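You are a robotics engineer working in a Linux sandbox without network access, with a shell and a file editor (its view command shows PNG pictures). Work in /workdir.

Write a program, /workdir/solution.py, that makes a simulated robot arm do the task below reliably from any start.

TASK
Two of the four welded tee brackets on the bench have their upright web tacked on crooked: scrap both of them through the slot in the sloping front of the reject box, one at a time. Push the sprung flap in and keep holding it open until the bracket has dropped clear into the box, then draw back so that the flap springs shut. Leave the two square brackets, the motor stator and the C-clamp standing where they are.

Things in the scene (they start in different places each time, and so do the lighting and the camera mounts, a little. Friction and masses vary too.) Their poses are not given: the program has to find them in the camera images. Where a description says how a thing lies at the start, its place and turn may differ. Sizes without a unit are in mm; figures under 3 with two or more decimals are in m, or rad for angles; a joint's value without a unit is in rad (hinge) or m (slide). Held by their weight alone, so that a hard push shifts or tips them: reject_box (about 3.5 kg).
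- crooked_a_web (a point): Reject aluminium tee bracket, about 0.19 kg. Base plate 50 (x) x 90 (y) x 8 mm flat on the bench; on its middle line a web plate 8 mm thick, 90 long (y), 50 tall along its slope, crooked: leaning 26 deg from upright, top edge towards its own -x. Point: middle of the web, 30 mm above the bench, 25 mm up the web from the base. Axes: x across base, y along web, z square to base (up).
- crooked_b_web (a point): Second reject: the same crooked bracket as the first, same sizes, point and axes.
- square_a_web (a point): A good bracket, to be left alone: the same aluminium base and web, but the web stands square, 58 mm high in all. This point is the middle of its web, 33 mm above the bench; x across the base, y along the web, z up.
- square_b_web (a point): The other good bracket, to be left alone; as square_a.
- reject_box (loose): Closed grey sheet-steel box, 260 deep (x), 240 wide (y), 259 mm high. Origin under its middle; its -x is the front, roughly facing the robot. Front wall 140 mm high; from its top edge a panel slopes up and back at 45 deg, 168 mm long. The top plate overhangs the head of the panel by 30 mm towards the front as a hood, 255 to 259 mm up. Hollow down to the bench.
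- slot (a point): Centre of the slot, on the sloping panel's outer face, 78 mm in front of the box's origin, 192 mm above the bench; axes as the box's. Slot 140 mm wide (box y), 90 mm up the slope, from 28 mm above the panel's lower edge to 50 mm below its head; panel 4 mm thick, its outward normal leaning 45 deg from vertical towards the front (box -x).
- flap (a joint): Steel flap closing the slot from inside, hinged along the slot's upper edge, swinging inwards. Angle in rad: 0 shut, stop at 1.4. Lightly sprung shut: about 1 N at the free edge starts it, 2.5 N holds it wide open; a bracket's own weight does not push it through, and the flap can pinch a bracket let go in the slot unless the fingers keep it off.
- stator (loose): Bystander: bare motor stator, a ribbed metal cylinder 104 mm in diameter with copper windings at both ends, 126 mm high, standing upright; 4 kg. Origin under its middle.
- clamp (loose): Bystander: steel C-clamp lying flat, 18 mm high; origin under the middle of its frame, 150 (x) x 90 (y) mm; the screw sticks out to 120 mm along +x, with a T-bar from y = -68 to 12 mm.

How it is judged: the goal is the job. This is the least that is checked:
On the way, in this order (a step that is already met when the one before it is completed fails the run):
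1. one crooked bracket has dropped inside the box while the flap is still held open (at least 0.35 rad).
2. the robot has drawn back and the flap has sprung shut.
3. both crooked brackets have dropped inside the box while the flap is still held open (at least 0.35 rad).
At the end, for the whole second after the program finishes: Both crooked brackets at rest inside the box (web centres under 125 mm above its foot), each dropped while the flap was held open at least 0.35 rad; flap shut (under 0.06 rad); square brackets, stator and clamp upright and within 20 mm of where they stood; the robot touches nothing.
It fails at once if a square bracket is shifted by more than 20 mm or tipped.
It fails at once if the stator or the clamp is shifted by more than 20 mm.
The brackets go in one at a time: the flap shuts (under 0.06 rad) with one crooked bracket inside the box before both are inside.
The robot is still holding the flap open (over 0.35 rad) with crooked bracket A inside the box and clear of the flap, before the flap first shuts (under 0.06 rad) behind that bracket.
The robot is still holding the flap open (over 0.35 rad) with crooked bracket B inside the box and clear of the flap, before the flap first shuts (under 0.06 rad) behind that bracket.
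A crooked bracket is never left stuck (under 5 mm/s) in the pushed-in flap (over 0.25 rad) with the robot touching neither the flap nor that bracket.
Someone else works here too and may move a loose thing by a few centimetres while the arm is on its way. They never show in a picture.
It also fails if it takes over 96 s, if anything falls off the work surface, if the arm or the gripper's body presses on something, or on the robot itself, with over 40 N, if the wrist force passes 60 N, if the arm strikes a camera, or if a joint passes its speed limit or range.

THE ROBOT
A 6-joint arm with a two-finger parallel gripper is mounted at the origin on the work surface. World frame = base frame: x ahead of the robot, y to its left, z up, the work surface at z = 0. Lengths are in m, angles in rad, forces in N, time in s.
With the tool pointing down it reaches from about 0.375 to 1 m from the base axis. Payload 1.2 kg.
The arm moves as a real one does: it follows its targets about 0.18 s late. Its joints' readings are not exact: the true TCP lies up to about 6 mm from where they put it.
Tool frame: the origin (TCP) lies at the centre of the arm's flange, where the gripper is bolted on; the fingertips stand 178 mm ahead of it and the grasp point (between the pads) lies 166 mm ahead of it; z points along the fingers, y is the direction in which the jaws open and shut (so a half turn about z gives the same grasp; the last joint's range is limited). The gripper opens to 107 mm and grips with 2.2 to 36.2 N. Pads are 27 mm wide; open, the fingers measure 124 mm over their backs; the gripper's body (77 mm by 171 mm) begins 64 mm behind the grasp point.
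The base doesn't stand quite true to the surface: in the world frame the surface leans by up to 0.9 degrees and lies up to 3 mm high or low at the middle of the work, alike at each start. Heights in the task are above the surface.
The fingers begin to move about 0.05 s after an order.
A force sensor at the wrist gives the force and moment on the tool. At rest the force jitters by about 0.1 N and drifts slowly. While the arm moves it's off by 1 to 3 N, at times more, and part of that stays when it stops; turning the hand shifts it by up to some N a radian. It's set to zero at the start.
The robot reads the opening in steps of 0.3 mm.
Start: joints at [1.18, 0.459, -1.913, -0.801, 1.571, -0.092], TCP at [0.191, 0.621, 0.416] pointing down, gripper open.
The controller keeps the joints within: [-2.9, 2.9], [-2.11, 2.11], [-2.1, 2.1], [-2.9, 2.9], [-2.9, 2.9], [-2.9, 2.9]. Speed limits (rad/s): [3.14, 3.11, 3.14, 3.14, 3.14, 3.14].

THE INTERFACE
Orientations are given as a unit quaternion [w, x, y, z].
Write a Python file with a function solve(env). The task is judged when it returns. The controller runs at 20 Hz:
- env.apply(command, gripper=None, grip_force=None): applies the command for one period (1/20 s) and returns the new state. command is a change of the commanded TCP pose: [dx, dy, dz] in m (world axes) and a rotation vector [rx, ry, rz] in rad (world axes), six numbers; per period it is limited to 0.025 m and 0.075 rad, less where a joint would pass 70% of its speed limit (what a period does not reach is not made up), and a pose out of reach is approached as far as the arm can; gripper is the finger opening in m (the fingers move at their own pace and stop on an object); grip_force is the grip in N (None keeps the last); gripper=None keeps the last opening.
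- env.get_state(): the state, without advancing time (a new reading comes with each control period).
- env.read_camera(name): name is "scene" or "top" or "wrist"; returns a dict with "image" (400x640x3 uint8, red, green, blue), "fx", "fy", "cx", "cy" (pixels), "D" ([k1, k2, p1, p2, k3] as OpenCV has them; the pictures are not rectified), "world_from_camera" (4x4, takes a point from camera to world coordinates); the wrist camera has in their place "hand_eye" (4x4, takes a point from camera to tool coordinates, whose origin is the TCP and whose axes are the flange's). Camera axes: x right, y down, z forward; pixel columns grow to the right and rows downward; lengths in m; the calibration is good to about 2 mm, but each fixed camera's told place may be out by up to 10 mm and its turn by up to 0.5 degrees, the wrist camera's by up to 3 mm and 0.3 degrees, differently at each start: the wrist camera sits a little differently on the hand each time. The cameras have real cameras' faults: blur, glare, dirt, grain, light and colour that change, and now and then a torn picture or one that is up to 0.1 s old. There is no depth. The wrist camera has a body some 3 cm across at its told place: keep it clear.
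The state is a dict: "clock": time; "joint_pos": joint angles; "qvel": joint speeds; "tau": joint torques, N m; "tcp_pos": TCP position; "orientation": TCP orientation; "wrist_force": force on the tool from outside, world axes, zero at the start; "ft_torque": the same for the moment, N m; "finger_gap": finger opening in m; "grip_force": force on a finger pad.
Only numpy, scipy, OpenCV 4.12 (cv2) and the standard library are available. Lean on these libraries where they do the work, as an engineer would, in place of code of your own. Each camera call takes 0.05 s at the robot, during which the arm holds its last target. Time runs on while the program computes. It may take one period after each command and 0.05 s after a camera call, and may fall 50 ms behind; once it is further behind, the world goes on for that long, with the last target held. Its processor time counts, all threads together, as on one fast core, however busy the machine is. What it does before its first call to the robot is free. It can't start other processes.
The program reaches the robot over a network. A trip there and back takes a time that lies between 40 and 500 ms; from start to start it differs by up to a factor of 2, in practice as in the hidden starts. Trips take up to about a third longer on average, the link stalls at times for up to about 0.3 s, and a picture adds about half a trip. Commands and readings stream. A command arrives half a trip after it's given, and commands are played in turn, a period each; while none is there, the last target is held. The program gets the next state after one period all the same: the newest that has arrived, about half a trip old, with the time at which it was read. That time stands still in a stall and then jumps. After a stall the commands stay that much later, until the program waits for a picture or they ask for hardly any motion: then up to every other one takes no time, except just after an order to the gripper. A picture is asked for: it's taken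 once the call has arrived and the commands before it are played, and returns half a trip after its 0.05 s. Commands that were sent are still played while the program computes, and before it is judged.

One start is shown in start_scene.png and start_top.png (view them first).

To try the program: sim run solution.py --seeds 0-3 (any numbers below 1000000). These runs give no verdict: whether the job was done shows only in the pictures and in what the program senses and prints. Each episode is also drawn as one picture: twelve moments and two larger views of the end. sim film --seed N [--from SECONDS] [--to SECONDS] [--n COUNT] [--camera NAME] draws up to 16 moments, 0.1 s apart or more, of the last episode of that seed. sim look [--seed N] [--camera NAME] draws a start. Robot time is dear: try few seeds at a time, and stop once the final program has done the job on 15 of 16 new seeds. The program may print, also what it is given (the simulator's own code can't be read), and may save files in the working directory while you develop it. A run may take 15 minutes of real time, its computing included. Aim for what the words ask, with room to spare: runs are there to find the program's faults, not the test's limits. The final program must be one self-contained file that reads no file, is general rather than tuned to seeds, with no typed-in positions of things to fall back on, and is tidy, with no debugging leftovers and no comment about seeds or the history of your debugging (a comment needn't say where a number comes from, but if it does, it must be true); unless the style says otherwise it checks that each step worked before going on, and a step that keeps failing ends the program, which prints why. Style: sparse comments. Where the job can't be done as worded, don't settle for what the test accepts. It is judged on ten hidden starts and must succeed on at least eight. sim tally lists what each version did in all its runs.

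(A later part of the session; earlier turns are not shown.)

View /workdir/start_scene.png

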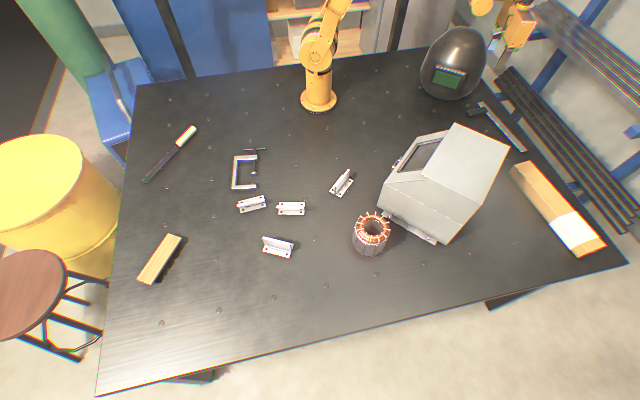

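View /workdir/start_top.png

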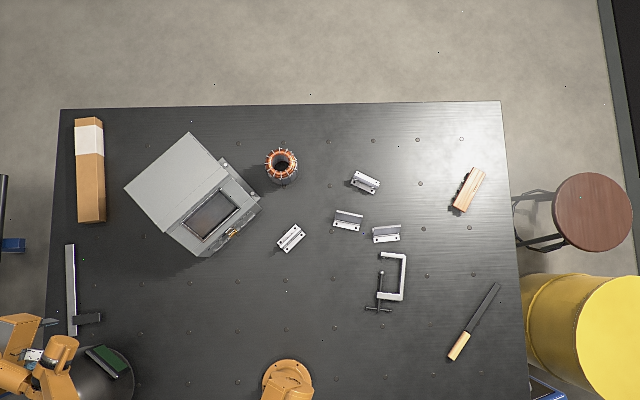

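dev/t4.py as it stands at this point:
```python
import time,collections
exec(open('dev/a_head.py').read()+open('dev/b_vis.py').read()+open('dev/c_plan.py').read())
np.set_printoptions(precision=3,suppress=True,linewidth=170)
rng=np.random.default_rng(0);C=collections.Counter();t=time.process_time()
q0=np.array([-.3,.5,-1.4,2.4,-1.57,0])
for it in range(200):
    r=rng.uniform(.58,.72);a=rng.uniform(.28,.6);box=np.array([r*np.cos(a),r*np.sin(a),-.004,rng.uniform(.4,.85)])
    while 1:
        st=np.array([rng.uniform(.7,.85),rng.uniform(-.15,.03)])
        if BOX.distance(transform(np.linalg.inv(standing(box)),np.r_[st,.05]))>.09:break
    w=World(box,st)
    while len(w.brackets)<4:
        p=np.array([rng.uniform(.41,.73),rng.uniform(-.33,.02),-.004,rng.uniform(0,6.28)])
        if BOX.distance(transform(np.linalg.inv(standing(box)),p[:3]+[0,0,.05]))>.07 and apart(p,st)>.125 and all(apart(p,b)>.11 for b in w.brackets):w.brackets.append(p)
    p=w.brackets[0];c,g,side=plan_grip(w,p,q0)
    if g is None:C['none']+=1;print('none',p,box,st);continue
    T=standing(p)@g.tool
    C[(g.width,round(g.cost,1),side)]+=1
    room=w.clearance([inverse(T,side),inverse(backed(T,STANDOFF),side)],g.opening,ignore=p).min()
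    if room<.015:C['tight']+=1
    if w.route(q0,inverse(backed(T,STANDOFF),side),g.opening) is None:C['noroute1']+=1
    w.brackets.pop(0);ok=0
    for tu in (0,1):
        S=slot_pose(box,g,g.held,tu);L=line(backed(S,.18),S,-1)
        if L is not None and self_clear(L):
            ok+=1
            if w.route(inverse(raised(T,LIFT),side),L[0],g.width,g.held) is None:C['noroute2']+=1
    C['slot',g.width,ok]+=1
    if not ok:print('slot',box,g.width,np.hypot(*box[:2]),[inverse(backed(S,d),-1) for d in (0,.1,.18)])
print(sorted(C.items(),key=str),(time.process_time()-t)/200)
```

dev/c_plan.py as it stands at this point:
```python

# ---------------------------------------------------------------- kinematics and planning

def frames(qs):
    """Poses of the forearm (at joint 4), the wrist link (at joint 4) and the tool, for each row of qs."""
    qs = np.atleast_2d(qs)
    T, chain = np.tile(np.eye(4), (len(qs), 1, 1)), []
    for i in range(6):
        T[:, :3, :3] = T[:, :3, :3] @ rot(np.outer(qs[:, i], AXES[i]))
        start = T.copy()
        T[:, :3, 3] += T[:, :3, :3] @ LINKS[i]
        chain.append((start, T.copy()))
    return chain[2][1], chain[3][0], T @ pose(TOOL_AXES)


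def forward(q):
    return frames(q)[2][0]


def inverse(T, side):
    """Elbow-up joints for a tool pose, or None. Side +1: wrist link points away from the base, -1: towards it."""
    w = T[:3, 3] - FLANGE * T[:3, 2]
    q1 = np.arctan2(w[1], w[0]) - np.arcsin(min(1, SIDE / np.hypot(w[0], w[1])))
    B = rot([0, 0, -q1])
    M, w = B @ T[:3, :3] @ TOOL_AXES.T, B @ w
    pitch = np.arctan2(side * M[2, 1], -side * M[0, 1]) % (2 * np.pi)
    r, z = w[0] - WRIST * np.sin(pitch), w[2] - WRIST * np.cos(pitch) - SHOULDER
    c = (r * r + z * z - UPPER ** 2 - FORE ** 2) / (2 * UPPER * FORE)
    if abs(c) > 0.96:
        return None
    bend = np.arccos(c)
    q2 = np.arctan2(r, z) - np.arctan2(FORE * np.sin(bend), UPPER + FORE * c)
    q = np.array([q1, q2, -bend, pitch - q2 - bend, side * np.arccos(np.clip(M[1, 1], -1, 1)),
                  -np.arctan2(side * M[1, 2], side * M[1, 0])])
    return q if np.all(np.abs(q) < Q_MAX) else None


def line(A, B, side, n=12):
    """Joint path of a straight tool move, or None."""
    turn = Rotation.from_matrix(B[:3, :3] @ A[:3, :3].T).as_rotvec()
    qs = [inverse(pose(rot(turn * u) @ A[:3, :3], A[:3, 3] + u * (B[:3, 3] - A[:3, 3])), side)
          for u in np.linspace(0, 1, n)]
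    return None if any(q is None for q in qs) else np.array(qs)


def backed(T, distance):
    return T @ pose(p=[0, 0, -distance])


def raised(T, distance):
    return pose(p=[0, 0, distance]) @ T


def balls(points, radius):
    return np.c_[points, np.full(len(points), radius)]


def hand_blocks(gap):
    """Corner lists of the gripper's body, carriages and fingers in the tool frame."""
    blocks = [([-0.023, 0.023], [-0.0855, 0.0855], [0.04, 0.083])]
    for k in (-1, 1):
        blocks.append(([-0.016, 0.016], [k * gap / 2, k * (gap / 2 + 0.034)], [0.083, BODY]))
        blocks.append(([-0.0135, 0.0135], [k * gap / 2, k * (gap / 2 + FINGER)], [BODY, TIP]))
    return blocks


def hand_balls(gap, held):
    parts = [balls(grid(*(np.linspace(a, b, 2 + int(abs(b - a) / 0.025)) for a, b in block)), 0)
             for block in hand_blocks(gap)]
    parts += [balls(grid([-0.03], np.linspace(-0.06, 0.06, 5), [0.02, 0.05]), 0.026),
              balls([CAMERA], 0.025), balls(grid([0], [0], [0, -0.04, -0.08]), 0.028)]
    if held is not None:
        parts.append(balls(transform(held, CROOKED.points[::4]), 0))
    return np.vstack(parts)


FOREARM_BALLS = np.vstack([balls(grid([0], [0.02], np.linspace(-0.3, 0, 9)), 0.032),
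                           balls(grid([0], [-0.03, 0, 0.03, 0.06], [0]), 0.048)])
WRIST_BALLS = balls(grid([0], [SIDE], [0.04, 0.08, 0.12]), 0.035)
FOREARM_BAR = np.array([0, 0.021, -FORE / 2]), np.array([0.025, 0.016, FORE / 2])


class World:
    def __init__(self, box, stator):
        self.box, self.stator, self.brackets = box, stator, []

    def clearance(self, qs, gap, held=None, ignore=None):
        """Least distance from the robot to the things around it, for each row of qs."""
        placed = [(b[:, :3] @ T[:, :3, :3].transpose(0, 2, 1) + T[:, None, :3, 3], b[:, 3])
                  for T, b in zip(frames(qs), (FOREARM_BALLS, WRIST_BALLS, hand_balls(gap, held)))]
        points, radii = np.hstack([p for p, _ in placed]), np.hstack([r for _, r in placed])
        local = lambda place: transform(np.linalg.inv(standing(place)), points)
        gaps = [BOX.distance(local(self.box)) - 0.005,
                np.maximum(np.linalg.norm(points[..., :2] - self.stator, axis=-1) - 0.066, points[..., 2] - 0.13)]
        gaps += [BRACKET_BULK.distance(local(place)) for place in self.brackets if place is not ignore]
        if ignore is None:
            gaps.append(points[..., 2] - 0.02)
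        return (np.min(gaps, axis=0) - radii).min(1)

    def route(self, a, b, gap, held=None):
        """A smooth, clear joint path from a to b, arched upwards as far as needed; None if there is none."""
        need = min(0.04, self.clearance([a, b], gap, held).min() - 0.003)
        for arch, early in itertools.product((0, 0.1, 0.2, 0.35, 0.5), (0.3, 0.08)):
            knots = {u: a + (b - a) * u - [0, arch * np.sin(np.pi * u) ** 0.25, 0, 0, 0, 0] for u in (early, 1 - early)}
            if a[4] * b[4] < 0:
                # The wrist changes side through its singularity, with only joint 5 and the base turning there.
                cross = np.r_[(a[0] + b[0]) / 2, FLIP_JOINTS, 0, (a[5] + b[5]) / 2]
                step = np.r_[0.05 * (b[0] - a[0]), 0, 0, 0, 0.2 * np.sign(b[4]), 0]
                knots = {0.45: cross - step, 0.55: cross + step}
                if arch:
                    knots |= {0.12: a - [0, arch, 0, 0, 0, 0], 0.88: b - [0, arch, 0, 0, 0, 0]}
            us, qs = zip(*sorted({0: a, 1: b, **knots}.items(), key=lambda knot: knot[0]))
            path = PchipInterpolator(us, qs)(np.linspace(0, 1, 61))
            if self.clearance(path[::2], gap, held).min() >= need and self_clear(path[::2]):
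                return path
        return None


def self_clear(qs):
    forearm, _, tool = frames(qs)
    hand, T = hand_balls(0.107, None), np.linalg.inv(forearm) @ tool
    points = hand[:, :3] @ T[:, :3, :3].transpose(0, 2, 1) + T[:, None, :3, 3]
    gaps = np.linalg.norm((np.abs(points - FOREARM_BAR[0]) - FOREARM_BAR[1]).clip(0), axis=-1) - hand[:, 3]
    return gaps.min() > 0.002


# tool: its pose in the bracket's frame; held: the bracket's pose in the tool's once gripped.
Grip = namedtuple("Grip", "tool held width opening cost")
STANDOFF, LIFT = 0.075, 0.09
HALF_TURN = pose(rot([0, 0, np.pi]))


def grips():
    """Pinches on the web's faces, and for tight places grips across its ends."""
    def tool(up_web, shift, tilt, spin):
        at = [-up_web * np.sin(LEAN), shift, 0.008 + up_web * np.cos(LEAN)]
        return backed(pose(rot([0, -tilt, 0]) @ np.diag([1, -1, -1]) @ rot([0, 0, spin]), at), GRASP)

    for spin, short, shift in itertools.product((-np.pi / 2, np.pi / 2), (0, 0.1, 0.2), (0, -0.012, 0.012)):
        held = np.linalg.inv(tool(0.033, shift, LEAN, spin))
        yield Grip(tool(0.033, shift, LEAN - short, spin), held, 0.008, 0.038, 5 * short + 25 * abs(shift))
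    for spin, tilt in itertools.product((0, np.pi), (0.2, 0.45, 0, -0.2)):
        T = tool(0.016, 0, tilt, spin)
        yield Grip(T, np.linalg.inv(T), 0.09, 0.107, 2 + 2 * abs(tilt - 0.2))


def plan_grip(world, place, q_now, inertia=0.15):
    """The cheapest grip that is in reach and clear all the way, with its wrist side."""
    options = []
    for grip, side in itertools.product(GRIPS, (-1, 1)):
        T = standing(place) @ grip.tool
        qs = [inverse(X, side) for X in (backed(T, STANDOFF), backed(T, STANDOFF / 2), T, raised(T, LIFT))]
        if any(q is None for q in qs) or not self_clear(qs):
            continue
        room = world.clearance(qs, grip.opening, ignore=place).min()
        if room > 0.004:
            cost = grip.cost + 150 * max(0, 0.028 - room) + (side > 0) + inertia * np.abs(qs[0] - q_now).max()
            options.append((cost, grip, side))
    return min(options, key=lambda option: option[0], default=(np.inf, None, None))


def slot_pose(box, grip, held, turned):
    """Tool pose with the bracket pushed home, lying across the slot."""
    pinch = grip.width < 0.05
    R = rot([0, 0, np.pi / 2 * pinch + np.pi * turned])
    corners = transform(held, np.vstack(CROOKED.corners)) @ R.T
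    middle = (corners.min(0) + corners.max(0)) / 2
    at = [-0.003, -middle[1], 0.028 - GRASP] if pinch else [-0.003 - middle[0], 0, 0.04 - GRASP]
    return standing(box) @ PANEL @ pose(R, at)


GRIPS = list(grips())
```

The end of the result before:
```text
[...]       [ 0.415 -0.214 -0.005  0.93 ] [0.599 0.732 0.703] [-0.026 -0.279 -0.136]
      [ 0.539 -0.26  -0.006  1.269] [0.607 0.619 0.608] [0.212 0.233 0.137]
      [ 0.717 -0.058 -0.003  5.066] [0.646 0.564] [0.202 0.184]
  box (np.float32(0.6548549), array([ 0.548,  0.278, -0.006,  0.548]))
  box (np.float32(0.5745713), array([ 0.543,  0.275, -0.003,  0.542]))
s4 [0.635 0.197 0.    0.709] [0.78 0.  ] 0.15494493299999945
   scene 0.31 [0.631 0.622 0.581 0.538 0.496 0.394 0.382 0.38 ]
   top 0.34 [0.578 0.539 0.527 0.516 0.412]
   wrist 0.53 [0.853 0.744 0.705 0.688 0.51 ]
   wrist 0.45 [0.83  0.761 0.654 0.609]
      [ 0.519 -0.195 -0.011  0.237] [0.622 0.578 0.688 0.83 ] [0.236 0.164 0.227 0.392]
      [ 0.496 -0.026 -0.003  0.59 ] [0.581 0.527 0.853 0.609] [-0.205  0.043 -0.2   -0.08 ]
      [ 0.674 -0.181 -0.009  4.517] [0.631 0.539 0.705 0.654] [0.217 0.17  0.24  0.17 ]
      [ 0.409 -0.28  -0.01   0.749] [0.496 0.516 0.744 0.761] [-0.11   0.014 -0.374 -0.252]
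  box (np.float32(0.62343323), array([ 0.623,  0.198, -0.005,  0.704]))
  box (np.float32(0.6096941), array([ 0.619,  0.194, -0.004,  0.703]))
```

```bash
cd /workdir; python3 - <<'E'
s=open('dev/c_plan.py').read()
a=s.index("def slot_pose");b=s.index("GRIPS = list")
s=s[:a]+'''def slot_poses(box, grip, turned, steeper):
    """Tool poses for a first look at the slot, at its mouth, and pushed home with the bracket lying across it."""
    pinch = grip.width < 0.05
    R = rot([0, steeper, 0]) @ rot([0, 0, np.pi / 2 * pinch + np.pi * turned])
    corners = (transform(grip.held, np.vstack(CROOKED.corners)) - [0, 0, GRASP]) @ R.T
    middle = (corners.min(0) + corners.max(0)) / 2
    up, depth = (-0.003 - middle[0] / 2, 0.028 - 0.03 * steeper) if pinch else (-0.006 - middle[0], 0.032)
    mouth = -corners[:, 2].max() - 0.022
    at = lambda R, up, depth: backed(standing(box) @ PANEL @ pose(R, [up, -middle[1], depth]), GRASP)
    return at(rot([0, 0.1, 0]) @ R, up + 0.015, mouth - 0.07), at(R, up, mouth), at(R, up, depth)


def plan_slot(box, grip, q_now):
    """Joints for the three slot poses, as square to the panel as the arm's reach allows."""
    for steeper in (0, -0.06, -0.12, -0.18):
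        options = [[inverse(T, -1) for T in slot_poses(box, grip, turned, steeper)] for turned in (0, 1)]
        options = [qs for qs in options if all(q is not None for q in qs) and self_clear(qs)]
        if options:
            return min(options, key=lambda qs: abs(qs[0][5] - q_now[5]))
    raise Failure("the slot is out of reach")


'''.replace("rot([0, steeper, 0])","rot([0, -steeper, 0])").replace("rot([0, 0.1, 0])","rot([0, -0.1, 0])").replace("-0.06, -0.12, -0.18","0.06, 0.12, 0.18")+s[b:]
s=s.replace("tool(0.016, 0, tilt, spin)","tool(0.025, 0, tilt, spin)")
open('dev/c_plan.py','w').write(s)
s=open('dev/t4.py').read()
a=s.index("    for tu in");b=s.index("print(sorted")
s=s[:a]+'''    try:
        L=plan_slot(box,g,q0);C['pitch',round(float(np.degrees(np.arcsin(-forward(L[2])[2,2]))))]+=1
        if w.route(inverse(raised(T,LIFT),side),L[0],g.width,g.held) is None:C['noroute2']+=1
    except Failure:print('slot',box,np.hypot(*box[:2]))
'''+s[b:]
s=s.replace("uniform(.58,.72)","uniform(.54,.74)")
open('dev/t4.py','w').write(s)
E
cat > dev/d_task.py <<'E'

# ---------------------------------------------------------------- the robot

class Arm:
    def __init__(self, env):
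        self.env, self.state = env, env.get_state()
        self.q = np.array(self.state["joint_pos"])
        self.opening, self.held = self.gap, None

    @property
    def gap(self):
        return self.state["finger_gap"]

    @property
    def side(self):
        return np.sign(self.q[4])

    def say(self, text):
        print(f"{self.state['clock']:5.1f} s  {text}")

    def wait(self, seconds):
        for _ in range(round(seconds * 20)):
            self.state = self.env.apply(np.zeros(6))

    def settle(self):
        self.wait(0.25)
        for _ in range(30):
            before = self.state["clock"]
            self.wait(0.05)
            off = np.abs(self.state["joint_pos"] - self.q).max()
            if off < 0.004 and self.state["clock"] > before and np.abs(self.state["qvel"]).max() < 0.015:
                return
        self.q = np.array(self.state["joint_pos"])

    def jaws(self, opening, wait=True):
        self.opening = opening
        self.state = self.env.apply(np.zeros(6), gripper=opening, grip_force=34)
        seen = []
        while wait and len(seen) < 60:
            self.wait(0.05)
            seen.append((self.state["clock"], self.gap))
            if seen[-1][0] - seen[0][0] > 0.45 and np.ptp([g for t, g in seen if t > seen[-1][0] - 0.17]) < 4e-4:
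                if seen[-1][0] > seen[-2][0]:
                    return

    def follow(self, path, speed=0.35, force=30):
        """Run along a joint path. Stops and returns False if the wrist force changes by more than `force`."""
        tool = frames(path)[2]
        turns = Rotation.from_matrix(tool[1:, :3, :3] @ tool[:-1, :3, :3].transpose(0, 2, 1)).magnitude()
        periods = np.max([np.linalg.norm(np.diff(tool[:, :3, 3], axis=0), axis=1) * 20 / speed, turns / 0.062,
                          np.abs(np.diff(path, axis=0)).max(1) / 0.08], axis=0)
        periods = np.r_[0, np.cumsum(periods + 1e-6)]
        ramp = 7 if speed > 0.1 else 3
        k = np.arange(1, int(periods[-1]) + ramp + 1)
        pace = np.minimum(np.minimum(k, k[::-1]), ramp)
        rest = np.array(self.state["wrist_force"])
        for q in PchipInterpolator(periods, path)(np.cumsum(pace) / pace.sum() * periods[-1]):
            A, B = frames([self.q, q])[2]
            turn = Rotation.from_matrix(B[:3, :3] @ A[:3, :3].T).as_rotvec()
            self.state, self.q = self.env.apply(np.r_[B[:3, 3] - A[:3, 3], turn]), q
            if np.linalg.norm(self.state["wrist_force"] - rest) > force:
                return False
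        return True

    def straight(self, T, speed, force=np.inf):
        path = line(forward(self.q), T, self.side)
        if path is None:
            raise Failure("a straight move is out of reach")
        return self.follow(path, speed, force)

    def travel(self, world, q):
        path = world.route(self.q, q, self.opening if self.held is None else self.gap, self.held)
        if path is None:
            raise Failure("no clear way to the next pose")
        if not self.follow(path):
            self.follow(path[np.abs(path - self.q).sum(1).argmin()::-1][:8], force=np.inf)
            raise Failure("bumped into something on the way")

    def look(self, hidden=()):
        self.settle()
        picture = self.env.read_camera("wrist")
        self.state = self.env.get_state()
        T = forward(self.state["joint_pos"])
        own = [grid(*block) for block in hand_blocks(self.gap)]
        if self.held is not None:
            own += [transform(self.held, corners) for corners in CROOKED.corners]
        return View(picture, T @ picture["hand_eye"], [transform(T, points) for points in own] + list(hidden))


# ---------------------------------------------------------------- the job

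def box_corners(box):
    return [transform(standing(box), corners) for corners in BOX.corners]


def overview(env):
    """Box, stator and rough bracket places from the fixed cameras."""
    pictures = [env.read_camera(name) for name in ("scene", "top")]
    views = [View(p, p["world_from_camera"]) for p in pictures]
    world = World(locate_box(views), locate_stator(views))
    views = [View(p, p["world_from_camera"], box_corners(world.box)) for p in pictures]
    sightings = [one for view in views for one in sight_brackets(view, *BENCH)]
    if not sightings:
        raise Failure("cannot see any brackets")
    return world, sightings


def survey_joints(world, target, swing):
    """Joints that put the wrist camera over the target, swung to one side of it."""
    bearing = np.arctan2(target[1], target[0])
    for tilt, back, height in itertools.product((0.15, 0.3, 0.45), (0.02, 0.06, -0.02), (0.43, 0.48, 0.53)):
        R = rot([0, 0, bearing]) @ rot([0, -tilt, 0]) @ np.diag([-1, 1, -1])
        offset = rot([0, 0, bearing]) @ [-back - 0.35 * (tilt - 0.15), swing, height]
        q = inverse(pose(R, np.r_[target[:2], 0] + offset), -1)
        if q is not None and self_clear([q]) and world.clearance([q], 0)[0] > 0.04:
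            return q
    raise Failure("cannot bring the camera over the brackets")


def survey(arm, world, rough):
    """Place all four brackets with the wrist camera and return the two crooked ones."""
    arm.jaws(0, wait=False)
    close = []
    centre = target = np.median([group[-1].place for group in gather(rough)], axis=0)
    for n, swing in enumerate((0.06, -0.1, 0.08, -0.06, 0)):
        arm.travel(world, survey_joints(world, target, swing))
        close += sight_brackets(arm.look(box_corners(world.box)), centre[:2], (0.33, 0.36), 0.012)
        groups, verdicts = gather(rough + close), []
        for group in groups:
            good = [one for one in group if one.score > 0.5 and any(one is c for c in close)]
            lean = np.mean([one.crookedness for one in good]) if good else 0
            agreeing = [one for one in good if one.crookedness * lean > 0] or group
            verdicts.append((lean, agreeing[-1].place))
        verdicts.sort(key=lambda verdict: -verdict[0])
        leans, world.brackets = [v[0] for v in verdicts], [v[1] for v in verdicts]
        arm.say(f"crookedness of the brackets: {np.round(np.array(leans, float), 2)}")
        if n and len(leans) == 4 and leans[1] > 0.08 and leans[2] < -0.08:
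            return world.brackets[:2]
        if n:
            target = min(verdicts, key=lambda verdict: abs(verdict[0]))[1]
    raise Failure("cannot tell two crooked brackets from two square ones")


def turned_by(a, b):
    return abs((a[3] - b[3] + np.pi) % (2 * np.pi) - np.pi)


def pick(arm, world, place):
    """Grip and lift the crooked bracket at `place`, which is kept up to date."""
    misses = 0
    for _ in range(8):
        _, grip, side = plan_grip(world, place, arm.q)
        if grip is None:
            raise Failure("no room to grip the crooked bracket")
        arm.jaws(grip.opening, wait=False)
        arm.travel(world, inverse(backed(standing(place) @ grip.tool, STANDOFF), side))
        seen = examine(arm.look(), place, 0.05, 0.25, 0.008)
        arm.say(f"bracket: match {seen.score:.2f}, crookedness {seen.crookedness:.2f}, "
                f"{1000 * apart(seen.place, place):.0f} mm from where it was expected")
        if seen.score < SURE_SCORE or seen.crookedness < 0.05:
            continue
        steady = apart(seen.place, place) < 0.008 and turned_by(seen.place, place) < 0.08
        place[:] = seen.place
        T = standing(place) @ grip.tool
        if not steady or any(inverse(X, side) is None for X in (T, backed(T, STANDOFF), raised(T, LIFT))):
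            continue
        arm.straight(backed(T, STANDOFF - 0.015), 0.1)
        if arm.straight(T, 0.06, force=10):
            arm.settle()
            arm.jaws(0)
            if abs(arm.gap - grip.width) < 0.006:
                arm.straight(raised(T, LIFT), 0.12)
                if abs(arm.gap - grip.width) > 0.004:
                    raise Failure("the bracket slipped while being lifted")
                arm.held = grip.held
                world.brackets = [other for other in world.brackets if other is not place]
                arm.say(f"lifted, jaws at {1000 * arm.gap:.1f} mm")
                return grip
            arm.jaws(grip.opening)
        arm.say("missed the grip")
        arm.straight(backed(T, STANDOFF), 0.1)
        misses += 1
        if misses == 3:
            break
    raise Failure("could not get hold of the crooked bracket")


def sight_box(arm, world):
    """Update the box's place from the wrist camera; returns how far the slot moved, and the view."""
    for _ in range(3):
        view = arm.look()
        score, place = max(fit(view, BOX, world.box, 0.012, 0.04, 0.008, 3),
                           fit(view, BOX, world.box, 0.055, 0.15, 0.008, 4), key=lambda f: f[0])
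        moved = np.linalg.norm((standing(place) @ PANEL - standing(world.box) @ PANEL)[:3, 3])
        arm.say(f"box: match {score:.2f}, {1000 * moved:.0f} mm from where it was expected")
        if score > CLUTTER_SCORE:
            world.box = place
            return moved, view
    raise Failure("lost sight of the reject box")


def push_in(arm, world, grip):
    """Carry the bracket to the slot and push it through the flap."""
    for _ in range(3):
        arm.travel(world, plan_slot(world.box, grip, arm.q)[0])
        sight_box(arm, world)
        for _ in range(4):
            arm.straight(forward(plan_slot(world.box, grip, arm.q)[1]), 0.15)
            if sight_box(arm, world)[0] < 0.007:
                break
        else:
            raise Failure("the slot's place does not settle")
        if abs(arm.gap - grip.width) > 0.004:
            raise Failure("lost the bracket on the way to the box")
        away, mouth, home = (forward(q) for q in plan_slot(world.box, grip, arm.q))
        arm.straight(mouth, 0.1)
        if arm.straight(home, 0.055, force=16):
            return away, mouth
        arm.say("the bracket met resistance in the slot")
        arm.straight(mouth, 0.1)
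    raise Failure("could not push the bracket through the slot")


def let_go(arm, grip):
    """Open the jaws inside the box, holding the flap with the fingers until closing them finds nothing."""
    arm.settle()
    for extra in (0.002, 0.008, 0.014):
        arm.jaws(min(grip.opening + extra, 0.104))
        arm.wait(0.8)
        arm.jaws(0)
        if arm.gap < 0.004:
            arm.held = None
            return
        arm.say("the bracket is still between the fingers")
    raise Failure("the bracket does not drop")


def scrap(arm, world, place):
    grip = pick(arm, world, place)
    away, mouth = push_in(arm, world, grip)
    let_go(arm, grip)
    arm.straight(mouth, 0.09)
    arm.straight(away, 0.2)
    arm.look()
    arm.say("bracket dropped, flap shut")


def solve(env):
    arm = Arm(env)
    try:
        world, rough = overview(env)
        crooked = survey(arm, world, rough)
        for place in sorted(crooked, key=lambda p: plan_grip(world, p, arm.q)[0]):
            scrap(arm, world, place)
        arm.say("done")
    except Failure as failure:
        arm.say(f"stopped: {failure}")
E
cat > dev/rec.py <<'E'


_solve=solve
def solve(env):
    import pickle,os,time
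    pics=[];log=[]
    class W:
        def apply(s,*a,**k):
            r=env.apply(*a,**k);log.append(r);return r
        def get_state(s):return env.get_state()
        def read_camera(s,n):
            c=env.read_camera(n);pics.append(dict(c,name=n,state=env.get_state()));return c
    try:_solve(W())
    finally:
        n='data/r%s.pkl'%str(int(abs(pics[0]['world_from_camera'][0,3])*1e7))[-5:];print(n);pickle.dump((log,pics),open(n,'wb'))
E
cat > dev/build.sh <<'E'
cd /workdir; cat dev/a_head.py dev/b_vis.py dev/c_plan.py dev/d_task.py > solution.py; cat solution.py dev/rec.py > dev/run.py
E
sh dev/build.sh; export OMP_NUM_THREADS=1 OPENBLAS_NUM_THREADS=1; python3 dev/t4.py
```

```text
[('tight', 8), (('pitch', 45), 169), (('pitch', 48), 11), (('pitch', 52), 15), (('pitch', 55), 5), ((0.008, 0, -1), 71), ((0.008, 0, 1), 23), ((0.008, 0.3, -1), 10), ((0.008, 0.3, 1), 4), ((0.008, 0.5, -1), 16), ((0.008, 0.5, 1), 5), ((0.008, 0.8, -1), 3), ((0.008, 0.8, 1), 1), ((0.008, 1.0, -1), 25), ((0.008, 1.0, 1), 5), ((0.008, 1.3, -1), 9), ((0.008, 1.3, 1), 3), ((0.09, 2.0, -1), 6), ((0.09, 2.4, -1), 11), ((0.09, 2.4, 1), 1), ((0.09, 2.8, -1), 5), ((0.09, 2.8, 1), 2)] 0.056158530615
```

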